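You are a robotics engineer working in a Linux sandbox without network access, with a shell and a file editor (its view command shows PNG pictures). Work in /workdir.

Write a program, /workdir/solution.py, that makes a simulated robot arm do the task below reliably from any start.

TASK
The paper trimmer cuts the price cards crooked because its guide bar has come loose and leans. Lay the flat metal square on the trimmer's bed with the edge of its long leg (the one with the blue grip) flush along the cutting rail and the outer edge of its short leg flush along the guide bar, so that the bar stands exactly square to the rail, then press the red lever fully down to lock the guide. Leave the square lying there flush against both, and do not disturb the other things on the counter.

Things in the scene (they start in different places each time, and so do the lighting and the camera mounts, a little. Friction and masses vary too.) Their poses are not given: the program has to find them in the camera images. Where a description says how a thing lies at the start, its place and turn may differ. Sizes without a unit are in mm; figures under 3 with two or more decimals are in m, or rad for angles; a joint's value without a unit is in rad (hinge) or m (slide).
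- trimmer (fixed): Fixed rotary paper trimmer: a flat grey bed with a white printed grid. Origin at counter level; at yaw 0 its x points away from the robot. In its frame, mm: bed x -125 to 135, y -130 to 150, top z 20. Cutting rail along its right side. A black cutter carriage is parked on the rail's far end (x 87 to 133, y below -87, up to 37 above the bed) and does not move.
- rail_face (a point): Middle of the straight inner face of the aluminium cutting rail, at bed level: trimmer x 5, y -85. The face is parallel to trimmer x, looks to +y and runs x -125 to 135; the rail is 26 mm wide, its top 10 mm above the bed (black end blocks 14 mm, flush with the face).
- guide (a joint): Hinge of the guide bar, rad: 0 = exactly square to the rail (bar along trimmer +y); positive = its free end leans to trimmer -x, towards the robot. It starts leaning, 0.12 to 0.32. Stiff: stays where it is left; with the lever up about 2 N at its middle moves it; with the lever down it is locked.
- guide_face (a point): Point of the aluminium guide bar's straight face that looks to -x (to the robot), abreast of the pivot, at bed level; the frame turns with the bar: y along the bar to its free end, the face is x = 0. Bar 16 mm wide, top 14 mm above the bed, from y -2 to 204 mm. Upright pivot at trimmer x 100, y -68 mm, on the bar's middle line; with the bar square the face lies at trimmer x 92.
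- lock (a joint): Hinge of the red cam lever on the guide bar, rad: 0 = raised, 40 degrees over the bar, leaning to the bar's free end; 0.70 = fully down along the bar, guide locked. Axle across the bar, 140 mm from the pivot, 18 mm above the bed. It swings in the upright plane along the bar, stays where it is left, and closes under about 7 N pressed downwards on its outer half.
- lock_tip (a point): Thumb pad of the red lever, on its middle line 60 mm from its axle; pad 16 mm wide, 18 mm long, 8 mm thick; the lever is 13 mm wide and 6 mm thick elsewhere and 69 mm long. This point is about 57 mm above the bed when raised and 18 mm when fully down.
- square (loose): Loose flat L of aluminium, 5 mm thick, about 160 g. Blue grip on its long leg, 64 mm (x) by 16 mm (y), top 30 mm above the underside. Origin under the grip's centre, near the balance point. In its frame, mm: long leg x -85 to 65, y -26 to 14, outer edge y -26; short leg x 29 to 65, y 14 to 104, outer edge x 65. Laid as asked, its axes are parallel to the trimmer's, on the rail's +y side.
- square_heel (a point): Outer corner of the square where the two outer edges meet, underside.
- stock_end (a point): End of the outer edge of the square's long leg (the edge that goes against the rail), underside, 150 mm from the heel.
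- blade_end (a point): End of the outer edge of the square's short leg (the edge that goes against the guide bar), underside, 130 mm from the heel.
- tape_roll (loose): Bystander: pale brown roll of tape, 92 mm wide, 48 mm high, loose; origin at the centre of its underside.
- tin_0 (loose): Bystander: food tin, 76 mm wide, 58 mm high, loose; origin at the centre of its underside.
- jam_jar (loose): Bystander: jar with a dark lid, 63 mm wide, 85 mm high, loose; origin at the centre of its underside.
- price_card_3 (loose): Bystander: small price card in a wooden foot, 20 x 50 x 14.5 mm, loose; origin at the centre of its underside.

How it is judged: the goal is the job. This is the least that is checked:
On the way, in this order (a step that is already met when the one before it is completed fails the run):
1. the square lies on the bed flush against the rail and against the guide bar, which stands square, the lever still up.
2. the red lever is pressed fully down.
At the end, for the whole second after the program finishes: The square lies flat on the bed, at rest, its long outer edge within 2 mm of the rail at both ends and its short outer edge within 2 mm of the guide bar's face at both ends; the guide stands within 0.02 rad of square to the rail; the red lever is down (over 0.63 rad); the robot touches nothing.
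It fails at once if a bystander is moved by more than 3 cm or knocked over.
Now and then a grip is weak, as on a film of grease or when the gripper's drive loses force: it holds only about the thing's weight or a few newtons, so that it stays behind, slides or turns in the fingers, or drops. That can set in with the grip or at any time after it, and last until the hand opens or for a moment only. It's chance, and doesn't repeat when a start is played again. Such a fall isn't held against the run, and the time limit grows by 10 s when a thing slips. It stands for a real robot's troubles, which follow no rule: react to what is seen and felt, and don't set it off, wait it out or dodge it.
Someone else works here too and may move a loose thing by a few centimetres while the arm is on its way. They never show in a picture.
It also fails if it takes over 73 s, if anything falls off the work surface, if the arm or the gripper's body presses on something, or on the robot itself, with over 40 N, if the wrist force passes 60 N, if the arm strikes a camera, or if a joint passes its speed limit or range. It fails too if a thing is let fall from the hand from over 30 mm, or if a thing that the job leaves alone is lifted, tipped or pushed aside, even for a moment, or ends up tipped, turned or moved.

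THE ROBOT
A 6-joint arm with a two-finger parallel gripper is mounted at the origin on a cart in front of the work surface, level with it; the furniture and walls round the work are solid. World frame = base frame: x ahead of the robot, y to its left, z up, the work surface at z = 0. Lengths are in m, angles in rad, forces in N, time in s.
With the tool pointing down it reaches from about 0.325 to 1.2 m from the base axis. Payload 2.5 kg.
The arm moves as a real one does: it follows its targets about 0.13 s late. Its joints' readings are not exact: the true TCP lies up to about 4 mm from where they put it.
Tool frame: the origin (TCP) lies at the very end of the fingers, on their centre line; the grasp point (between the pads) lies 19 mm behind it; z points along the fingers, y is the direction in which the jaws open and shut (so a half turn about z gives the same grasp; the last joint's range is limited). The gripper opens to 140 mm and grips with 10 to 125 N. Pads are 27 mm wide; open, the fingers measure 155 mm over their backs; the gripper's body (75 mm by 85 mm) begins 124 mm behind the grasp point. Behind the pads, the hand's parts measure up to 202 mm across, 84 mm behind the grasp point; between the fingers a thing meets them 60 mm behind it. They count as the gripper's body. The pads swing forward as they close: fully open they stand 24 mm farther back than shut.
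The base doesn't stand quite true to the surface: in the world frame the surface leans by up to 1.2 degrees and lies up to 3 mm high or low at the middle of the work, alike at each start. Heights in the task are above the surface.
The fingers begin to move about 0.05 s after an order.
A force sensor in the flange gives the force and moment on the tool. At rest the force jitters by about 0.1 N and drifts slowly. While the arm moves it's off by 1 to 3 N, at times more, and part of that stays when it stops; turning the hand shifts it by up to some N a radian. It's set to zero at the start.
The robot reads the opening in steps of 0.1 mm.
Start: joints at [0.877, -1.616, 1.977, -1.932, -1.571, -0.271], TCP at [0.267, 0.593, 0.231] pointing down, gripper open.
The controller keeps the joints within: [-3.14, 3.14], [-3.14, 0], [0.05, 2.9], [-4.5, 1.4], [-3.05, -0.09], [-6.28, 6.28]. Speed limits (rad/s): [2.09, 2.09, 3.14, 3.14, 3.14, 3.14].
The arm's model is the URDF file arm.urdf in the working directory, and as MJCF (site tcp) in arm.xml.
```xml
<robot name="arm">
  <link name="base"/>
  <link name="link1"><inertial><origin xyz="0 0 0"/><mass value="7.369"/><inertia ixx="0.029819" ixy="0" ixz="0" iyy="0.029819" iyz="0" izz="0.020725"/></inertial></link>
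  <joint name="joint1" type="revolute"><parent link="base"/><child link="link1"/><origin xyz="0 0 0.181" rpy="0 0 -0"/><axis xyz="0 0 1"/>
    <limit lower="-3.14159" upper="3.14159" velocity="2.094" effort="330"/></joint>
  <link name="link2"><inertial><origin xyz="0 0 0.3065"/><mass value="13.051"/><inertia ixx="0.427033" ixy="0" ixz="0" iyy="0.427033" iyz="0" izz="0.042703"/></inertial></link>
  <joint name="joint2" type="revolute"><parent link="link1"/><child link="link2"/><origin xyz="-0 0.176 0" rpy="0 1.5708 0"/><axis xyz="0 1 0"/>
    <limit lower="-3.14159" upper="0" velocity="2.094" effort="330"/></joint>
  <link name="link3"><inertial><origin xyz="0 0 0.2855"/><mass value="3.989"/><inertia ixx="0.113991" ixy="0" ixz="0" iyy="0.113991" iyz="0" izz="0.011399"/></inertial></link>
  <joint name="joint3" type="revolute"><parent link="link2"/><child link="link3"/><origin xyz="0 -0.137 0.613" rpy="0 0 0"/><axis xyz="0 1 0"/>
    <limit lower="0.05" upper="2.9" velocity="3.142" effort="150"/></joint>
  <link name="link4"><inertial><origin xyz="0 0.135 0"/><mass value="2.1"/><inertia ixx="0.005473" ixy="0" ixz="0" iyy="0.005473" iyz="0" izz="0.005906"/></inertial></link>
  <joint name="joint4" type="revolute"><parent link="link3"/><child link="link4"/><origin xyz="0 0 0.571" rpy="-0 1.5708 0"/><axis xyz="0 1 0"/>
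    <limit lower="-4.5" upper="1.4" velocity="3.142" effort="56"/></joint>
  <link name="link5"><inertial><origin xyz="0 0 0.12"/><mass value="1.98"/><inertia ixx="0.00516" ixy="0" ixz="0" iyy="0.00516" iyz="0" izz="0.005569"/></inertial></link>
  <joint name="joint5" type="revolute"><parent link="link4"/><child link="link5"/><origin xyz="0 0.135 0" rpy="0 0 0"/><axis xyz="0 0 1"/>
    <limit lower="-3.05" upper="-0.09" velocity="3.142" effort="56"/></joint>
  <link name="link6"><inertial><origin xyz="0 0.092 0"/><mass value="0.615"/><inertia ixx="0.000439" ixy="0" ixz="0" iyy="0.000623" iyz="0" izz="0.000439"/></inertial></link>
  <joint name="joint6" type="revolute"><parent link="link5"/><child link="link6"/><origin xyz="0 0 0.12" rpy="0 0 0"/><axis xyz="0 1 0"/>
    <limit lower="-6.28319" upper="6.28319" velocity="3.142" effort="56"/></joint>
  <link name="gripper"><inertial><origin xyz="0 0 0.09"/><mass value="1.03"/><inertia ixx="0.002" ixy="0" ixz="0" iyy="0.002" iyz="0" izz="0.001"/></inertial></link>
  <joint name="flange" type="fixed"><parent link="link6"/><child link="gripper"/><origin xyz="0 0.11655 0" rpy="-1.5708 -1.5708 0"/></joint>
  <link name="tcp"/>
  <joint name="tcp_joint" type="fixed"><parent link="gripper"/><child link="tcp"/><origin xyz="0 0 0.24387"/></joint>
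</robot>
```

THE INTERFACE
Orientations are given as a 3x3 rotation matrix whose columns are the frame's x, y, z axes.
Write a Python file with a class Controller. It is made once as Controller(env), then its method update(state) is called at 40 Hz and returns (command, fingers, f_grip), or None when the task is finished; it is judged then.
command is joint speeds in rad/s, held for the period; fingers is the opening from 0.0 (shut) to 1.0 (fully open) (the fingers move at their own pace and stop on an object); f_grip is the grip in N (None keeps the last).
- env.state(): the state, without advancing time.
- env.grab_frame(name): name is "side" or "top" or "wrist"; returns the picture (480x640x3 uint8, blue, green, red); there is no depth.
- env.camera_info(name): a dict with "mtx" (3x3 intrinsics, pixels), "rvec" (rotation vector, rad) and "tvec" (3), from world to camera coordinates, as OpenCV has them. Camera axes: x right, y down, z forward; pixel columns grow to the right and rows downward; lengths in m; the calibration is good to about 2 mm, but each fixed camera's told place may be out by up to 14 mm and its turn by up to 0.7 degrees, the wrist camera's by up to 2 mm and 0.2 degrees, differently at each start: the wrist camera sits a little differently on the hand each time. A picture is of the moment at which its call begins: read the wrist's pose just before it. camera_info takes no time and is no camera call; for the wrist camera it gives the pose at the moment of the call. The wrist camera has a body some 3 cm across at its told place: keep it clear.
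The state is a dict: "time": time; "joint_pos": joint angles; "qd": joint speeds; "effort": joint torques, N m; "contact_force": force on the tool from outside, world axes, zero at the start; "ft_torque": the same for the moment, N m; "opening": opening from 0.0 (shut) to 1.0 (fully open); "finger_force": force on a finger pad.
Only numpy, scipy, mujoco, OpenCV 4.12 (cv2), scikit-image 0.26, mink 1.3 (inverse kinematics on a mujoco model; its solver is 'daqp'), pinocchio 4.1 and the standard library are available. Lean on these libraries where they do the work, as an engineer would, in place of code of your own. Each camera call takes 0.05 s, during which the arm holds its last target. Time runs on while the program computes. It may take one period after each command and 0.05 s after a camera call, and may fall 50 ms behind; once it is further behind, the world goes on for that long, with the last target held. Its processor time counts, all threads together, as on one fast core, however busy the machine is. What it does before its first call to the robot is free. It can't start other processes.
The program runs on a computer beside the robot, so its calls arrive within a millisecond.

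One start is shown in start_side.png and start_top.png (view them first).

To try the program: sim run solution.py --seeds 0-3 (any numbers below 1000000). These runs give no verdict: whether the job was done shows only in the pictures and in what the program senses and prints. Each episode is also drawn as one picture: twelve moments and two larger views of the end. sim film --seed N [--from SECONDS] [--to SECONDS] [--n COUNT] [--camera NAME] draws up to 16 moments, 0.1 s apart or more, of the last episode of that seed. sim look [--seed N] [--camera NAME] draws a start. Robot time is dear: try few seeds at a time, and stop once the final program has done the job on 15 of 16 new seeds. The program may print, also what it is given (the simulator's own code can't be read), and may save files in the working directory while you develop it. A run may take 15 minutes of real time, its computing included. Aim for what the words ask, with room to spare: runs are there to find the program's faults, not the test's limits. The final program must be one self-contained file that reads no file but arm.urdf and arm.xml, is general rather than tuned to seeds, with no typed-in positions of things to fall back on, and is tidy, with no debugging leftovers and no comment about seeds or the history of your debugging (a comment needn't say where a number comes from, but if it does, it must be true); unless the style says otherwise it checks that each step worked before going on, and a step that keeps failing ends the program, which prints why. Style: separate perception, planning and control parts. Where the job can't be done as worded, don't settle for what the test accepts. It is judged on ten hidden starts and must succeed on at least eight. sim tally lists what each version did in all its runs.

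View /workdir/start_side.png

View /workdir/start_top.png

```bash
cd /workdir; ls -la; cat arm.xml; sim --help; sim run --help; sim look --help; sim film --help; nproc
```

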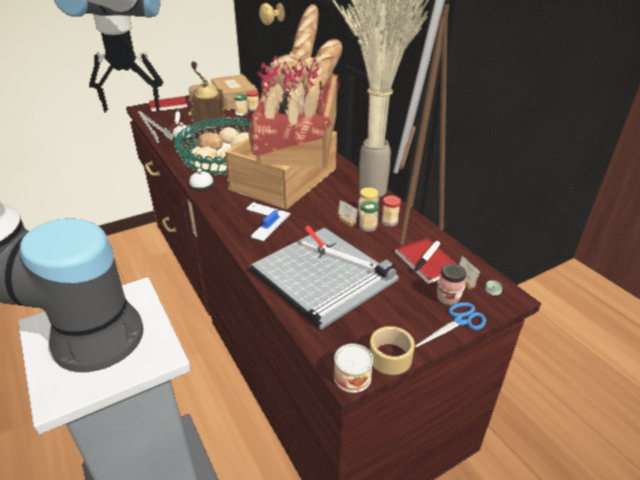

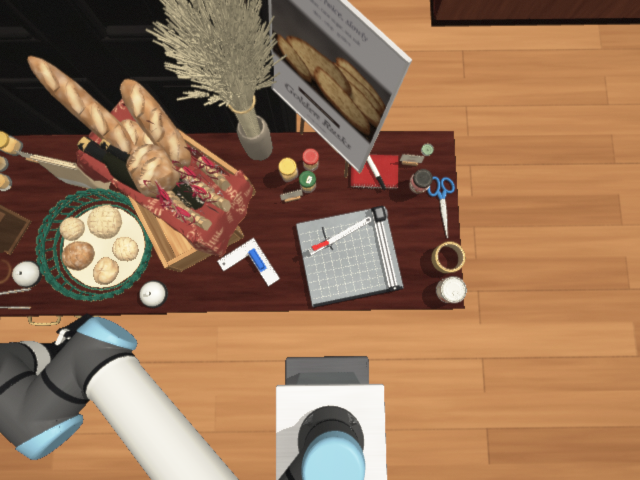

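```text
total 868
drwxr-xr-x  3 agent agent   4096 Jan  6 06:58 .
drwxr-xr-x 23 root  root    4096 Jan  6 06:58 ..
-rw-r--r--  1 agent agent   2862 Jan  1  1970 arm.urdf
-rw-r--r--  1 agent agent   1916 Jan  1  1970 arm.xml
drwxr-xr-x  2 agent agent   4096 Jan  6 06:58 pics
-rw-r--r--  1 agent agent 454745 Jan  1  1970 start_side.png
-rw-r--r--  1 agent agent 409585 Jan  1  1970 start_top.png
<mujoco model="arm">
  <compiler angle="radian" eulerseq="XYZ"/>
  <worldbody>
    <body name="link1" pos="0 0 0.181" euler="0 0 -0">
      <joint name="joint1" axis="0 0 1" range="-3.14159 3.14159" armature="7.39"/>
      <inertial pos="0 0 0" mass="7.369" fullinertia="0.029819 0.029819 0.020725 0 0 0"/>
      <body name="link2" pos="-0 0.176 0" euler="0 1.5708 0">
        <joint name="joint2" axis="0 1 0" range="-3.14159 0" armature="7.4"/>
        <inertial pos="0 0 0.3065" mass="13.051" fullinertia="0.427033 0.427033 0.042703 0 0 0"/>
        <body name="link3" pos="0 -0.137 0.613" euler="0 0 0">
          <joint name="joint3" axis="0 1 0" range="0.05 2.9" armature="2.78"/>
          <inertial pos="0 0 0.2855" mass="3.989" fullinertia="0.113991 0.113991 0.011399 0 0 0"/>
          <body name="link4" pos="0 0 0.571" euler="-0 1.5708 0">
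            <joint name="joint4" axis="0 1 0" range="-4.5 1.4" armature="0.849"/>
            <inertial pos="0 0.135 0" mass="2.1" fullinertia="0.005473 0.005473 0.005906 0 0 0"/>
            <body name="link5" pos="0 0.135 0" euler="0 0 0">
              <joint name="joint5" axis="0 0 1" range="-3.05 -0.09" armature="0.84"/>
              <inertial pos="0 0 0.12" mass="1.98" fullinertia="0.00516 0.00516 0.005569 0 0 0"/>
              <body name="link6" pos="0 0 0.12" euler="0 0 0">
                <joint name="joint6" axis="0 1 0" range="-6.28319 6.28319" armature="0.833"/>
                <inertial pos="0 0.092 0" mass="0.615" fullinertia="0.000439 0.000623 0.000439 0 0 0"/>
                <body name="gripper" pos="0 0.11655 0" euler="-1.5708 -1.5708 0">
                  <inertial pos="0 0 0.090" mass="1.03" diaginertia="0.002 0.002 0.001"/>
                  <site name="tcp" pos="0 0 0.24387"/>
                </body>
              </body>
            </body>
          </body>
        </body>
      </body>
    </body>
  </worldbody>
</mujoco>usage: sim [-h] {run,look,film,tally} ...

positional arguments:
  {run,look,film,tally}

options:
  -h, --help            show this help message and exit
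usage: sim run [-h] [--seeds SEEDS] [--film] program

positional arguments:
  program

options:
  -h, --help     show this help message and exit
  --seeds SEEDS
  --film
usage: sim look [-h] [--seed SEED] [--camera CAMERA]

options:
  -h, --help       show this help message and exit
  --seed SEED
  --camera CAMERA
usage: sim film [-h] [--seed SEED] [--from START] [--to STOP] [--n N]
                [--camera CAMERA]

options:
  -h, --help       show this help message and exit
  --seed SEED
  --from START
  --to STOP
  --n N
  --camera CAMERA
4
```

```bash
cd /workdir; for s in 0 1 2 3 4 5 6 7; do sim look --seed $s --camera top; done; sim look --seed 0 --camera wrist; sim look --seed 1; ls pics; sim tally
```

```text
picture: /workdir/pics/look_1.png
picture: /workdir/pics/look_2.png
picture: /workdir/pics/look_3.png
picture: /workdir/pics/look_4.png
picture: /workdir/pics/look_5.png
picture: /workdir/pics/look_6.png
picture: /workdir/pics/look_7.png
picture: /workdir/pics/look_8.png
picture: /workdir/pics/look_9.png
picture: /workdir/pics/look_10.png
look_1.png
look_10.png
look_2.png
look_3.png
look_4.png
look_5.png
look_6.png
look_7.png
look_8.png
look_9.png
no runs yet
```

```bash
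cd /workdir; python3 -c "
import cv2,numpy as np
ims=[cv2.imread(f'pics/look_{i}.png') for i in range(1,11)]
print([i.shape for i in ims])
c=[cv2.resize(i[80:360,130:530],None,fx=1.25,fy=1.25,interpolation=cv2.INTER_CUBIC) for i in ims[:8]]
c.append(c[0]*0)
cv2.imwrite('/tmp/m.png',np.vstack([np.hstack(c[i:i+3]) for i in (0,3,6)]))"
```

View /tmp/m.png

View /workdir/pics/look_9.png

View /workdir/pics/look_10.png

```text
[(480, 640, 3), (480, 640, 3), (480, 640, 3), (480, 640, 3), (480, 640, 3), (480, 640, 3), (480, 640, 3), (480, 640, 3), (480, 640, 3), (480, 640, 3)]
```

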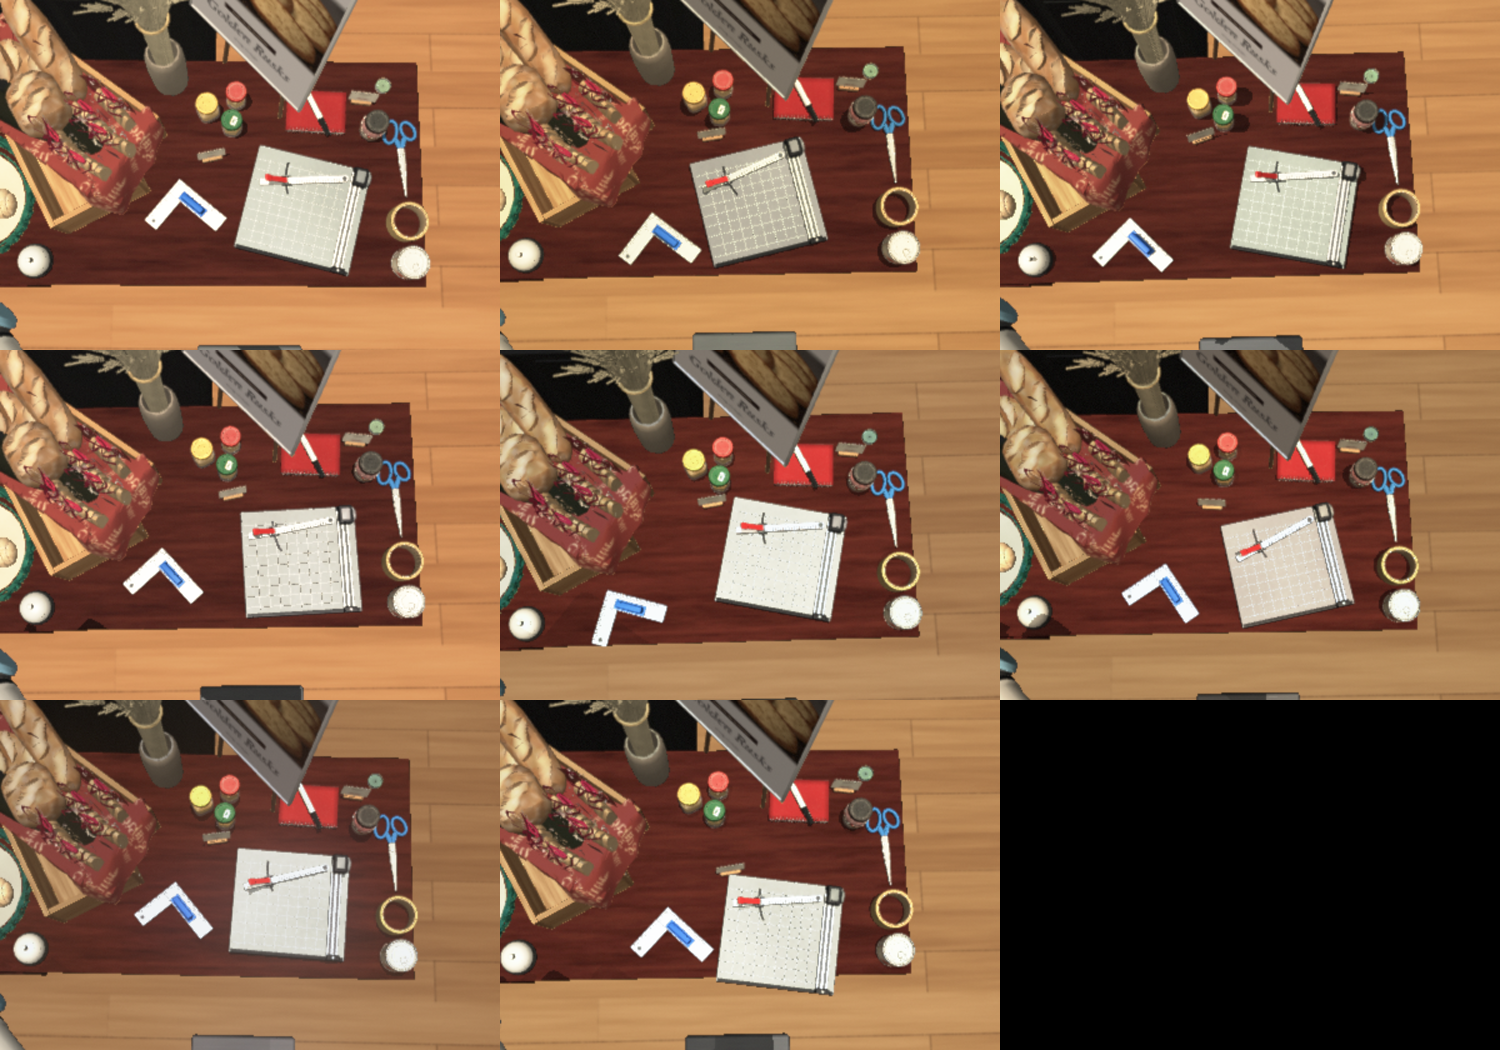

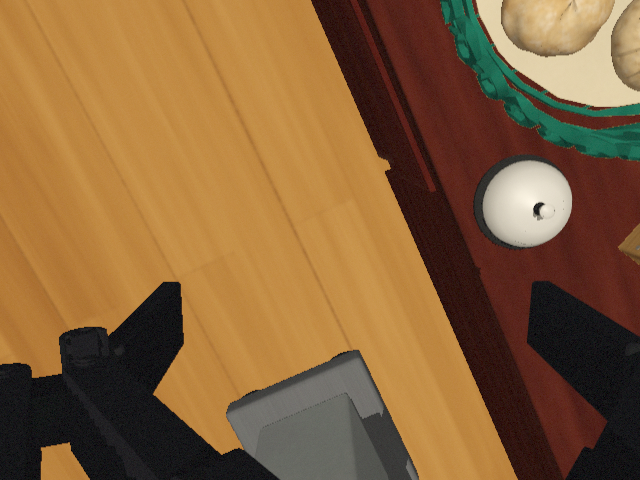

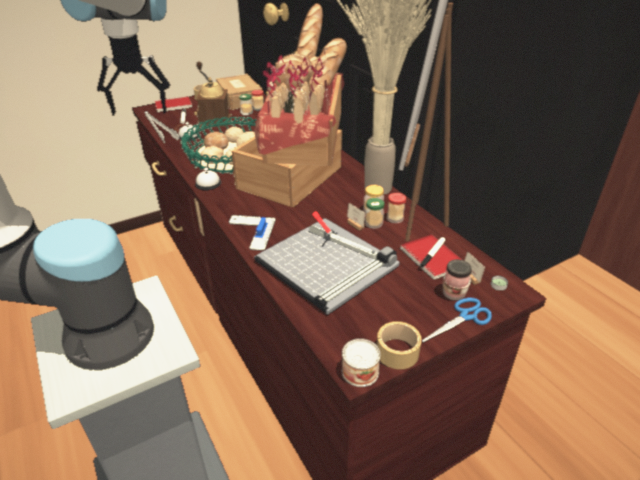

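```bash
mkdir -p /workdir/dev; cd /workdir; cat > dev/p0.py <<'E'
import numpy as np, cv2, mujoco, pickle
np.set_printoptions(precision=4,suppress=True)
class Controller:
    def __init__(s,env):
        m=mujoco.MjModel.from_xml_path('arm.xml');d=mujoco.MjData(m)
        st=env.state();print(st)
        d.qpos[:]=st['joint_pos'];mujoco.mj_kinematics(m,d)
        p=d.site('tcp').xpos;R=d.site('tcp').xmat.reshape(3,3);print(p,R)
        for n in ('top','side','wrist'):
            c=env.camera_info(n);Rc=cv2.Rodrigues(np.array(c['rvec']))[0];C=-Rc.T@np.ravel(c['tvec'])
            print(n,c['mtx'],C,Rc.T)
        print(R.T@(C-p),R.T@Rc.T)
    def update(s,st): return None
E
sim run dev/p0.py --seeds 0
```

```text
seed 0: ran (1.3 s)
  peaks (forces smoothed over 0.04 s; joint_speed as a share of its limit): {'wrist_N': 0.02, 'joint_speed': 0.0}
  printed:
    {'time': 0.0, 'joint_pos': array([ 0.877 , -1.6163,  1.9774, -1.9319, -1.5708, -0.271 ]), 'qd': array([ 0.0006, -0.0003, -0.0007, -0.0008, -0.0006, -0.    ]), 'effort': array([  0.5203, -40.3536, -44.6415,  -4.2845,   0.007 ,   0.0151]), 'contact_force': array([0., 0., 0.]), 'ft_torque': array([-0.    , -0.0004,  0.0003]), 'finger_force': 0.0, 'opening': 0.9998071428571427}
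    [0.2667 0.5928 0.2312] [[ 0.4103  0.9119  0.    ]
     [ 0.9119 -0.4103 -0.    ]
     [-0.      0.     -1.    ]]
    top [[452.239    0.     320.5306]
     [  0.     452.239  240.3954]
     [  0.       0.       1.    ]] [0.3591 0.049  1.3759] [[-0.0031 -0.9871  0.1601]
     [-1.      0.0023 -0.0054]
     [ 0.0049 -0.1602 -0.9871]]
    side [[504.1453   0.     319.2469]
     [  0.     504.1453 237.4484]
     [  0.       0.       1.    ]] [-0.0045 -0.9139  0.8126] [[ 0.8554 -0.3046  0.4189]
     [-0.5177 -0.4771  0.7102]
     [-0.0165 -0.8244 -0.5658]]
    wrist [[518.6676   0.     313.439 ]
     [  0.     518.6676 245.1174]
     [  0.       0.       1.    ]] [0.2814 0.6618 0.4543] [[ 0.9118 -0.4017 -0.0855]
     [-0.4107 -0.8916 -0.1907]
     [ 0.0004  0.209  -0.9779]]
    [ 0.069  -0.0149 -0.2231] [[-0.0004 -0.9779 -0.209 ]
     [ 1.     -0.0005  0.0003]
     [-0.0004 -0.209   0.9779]]
1 run
```

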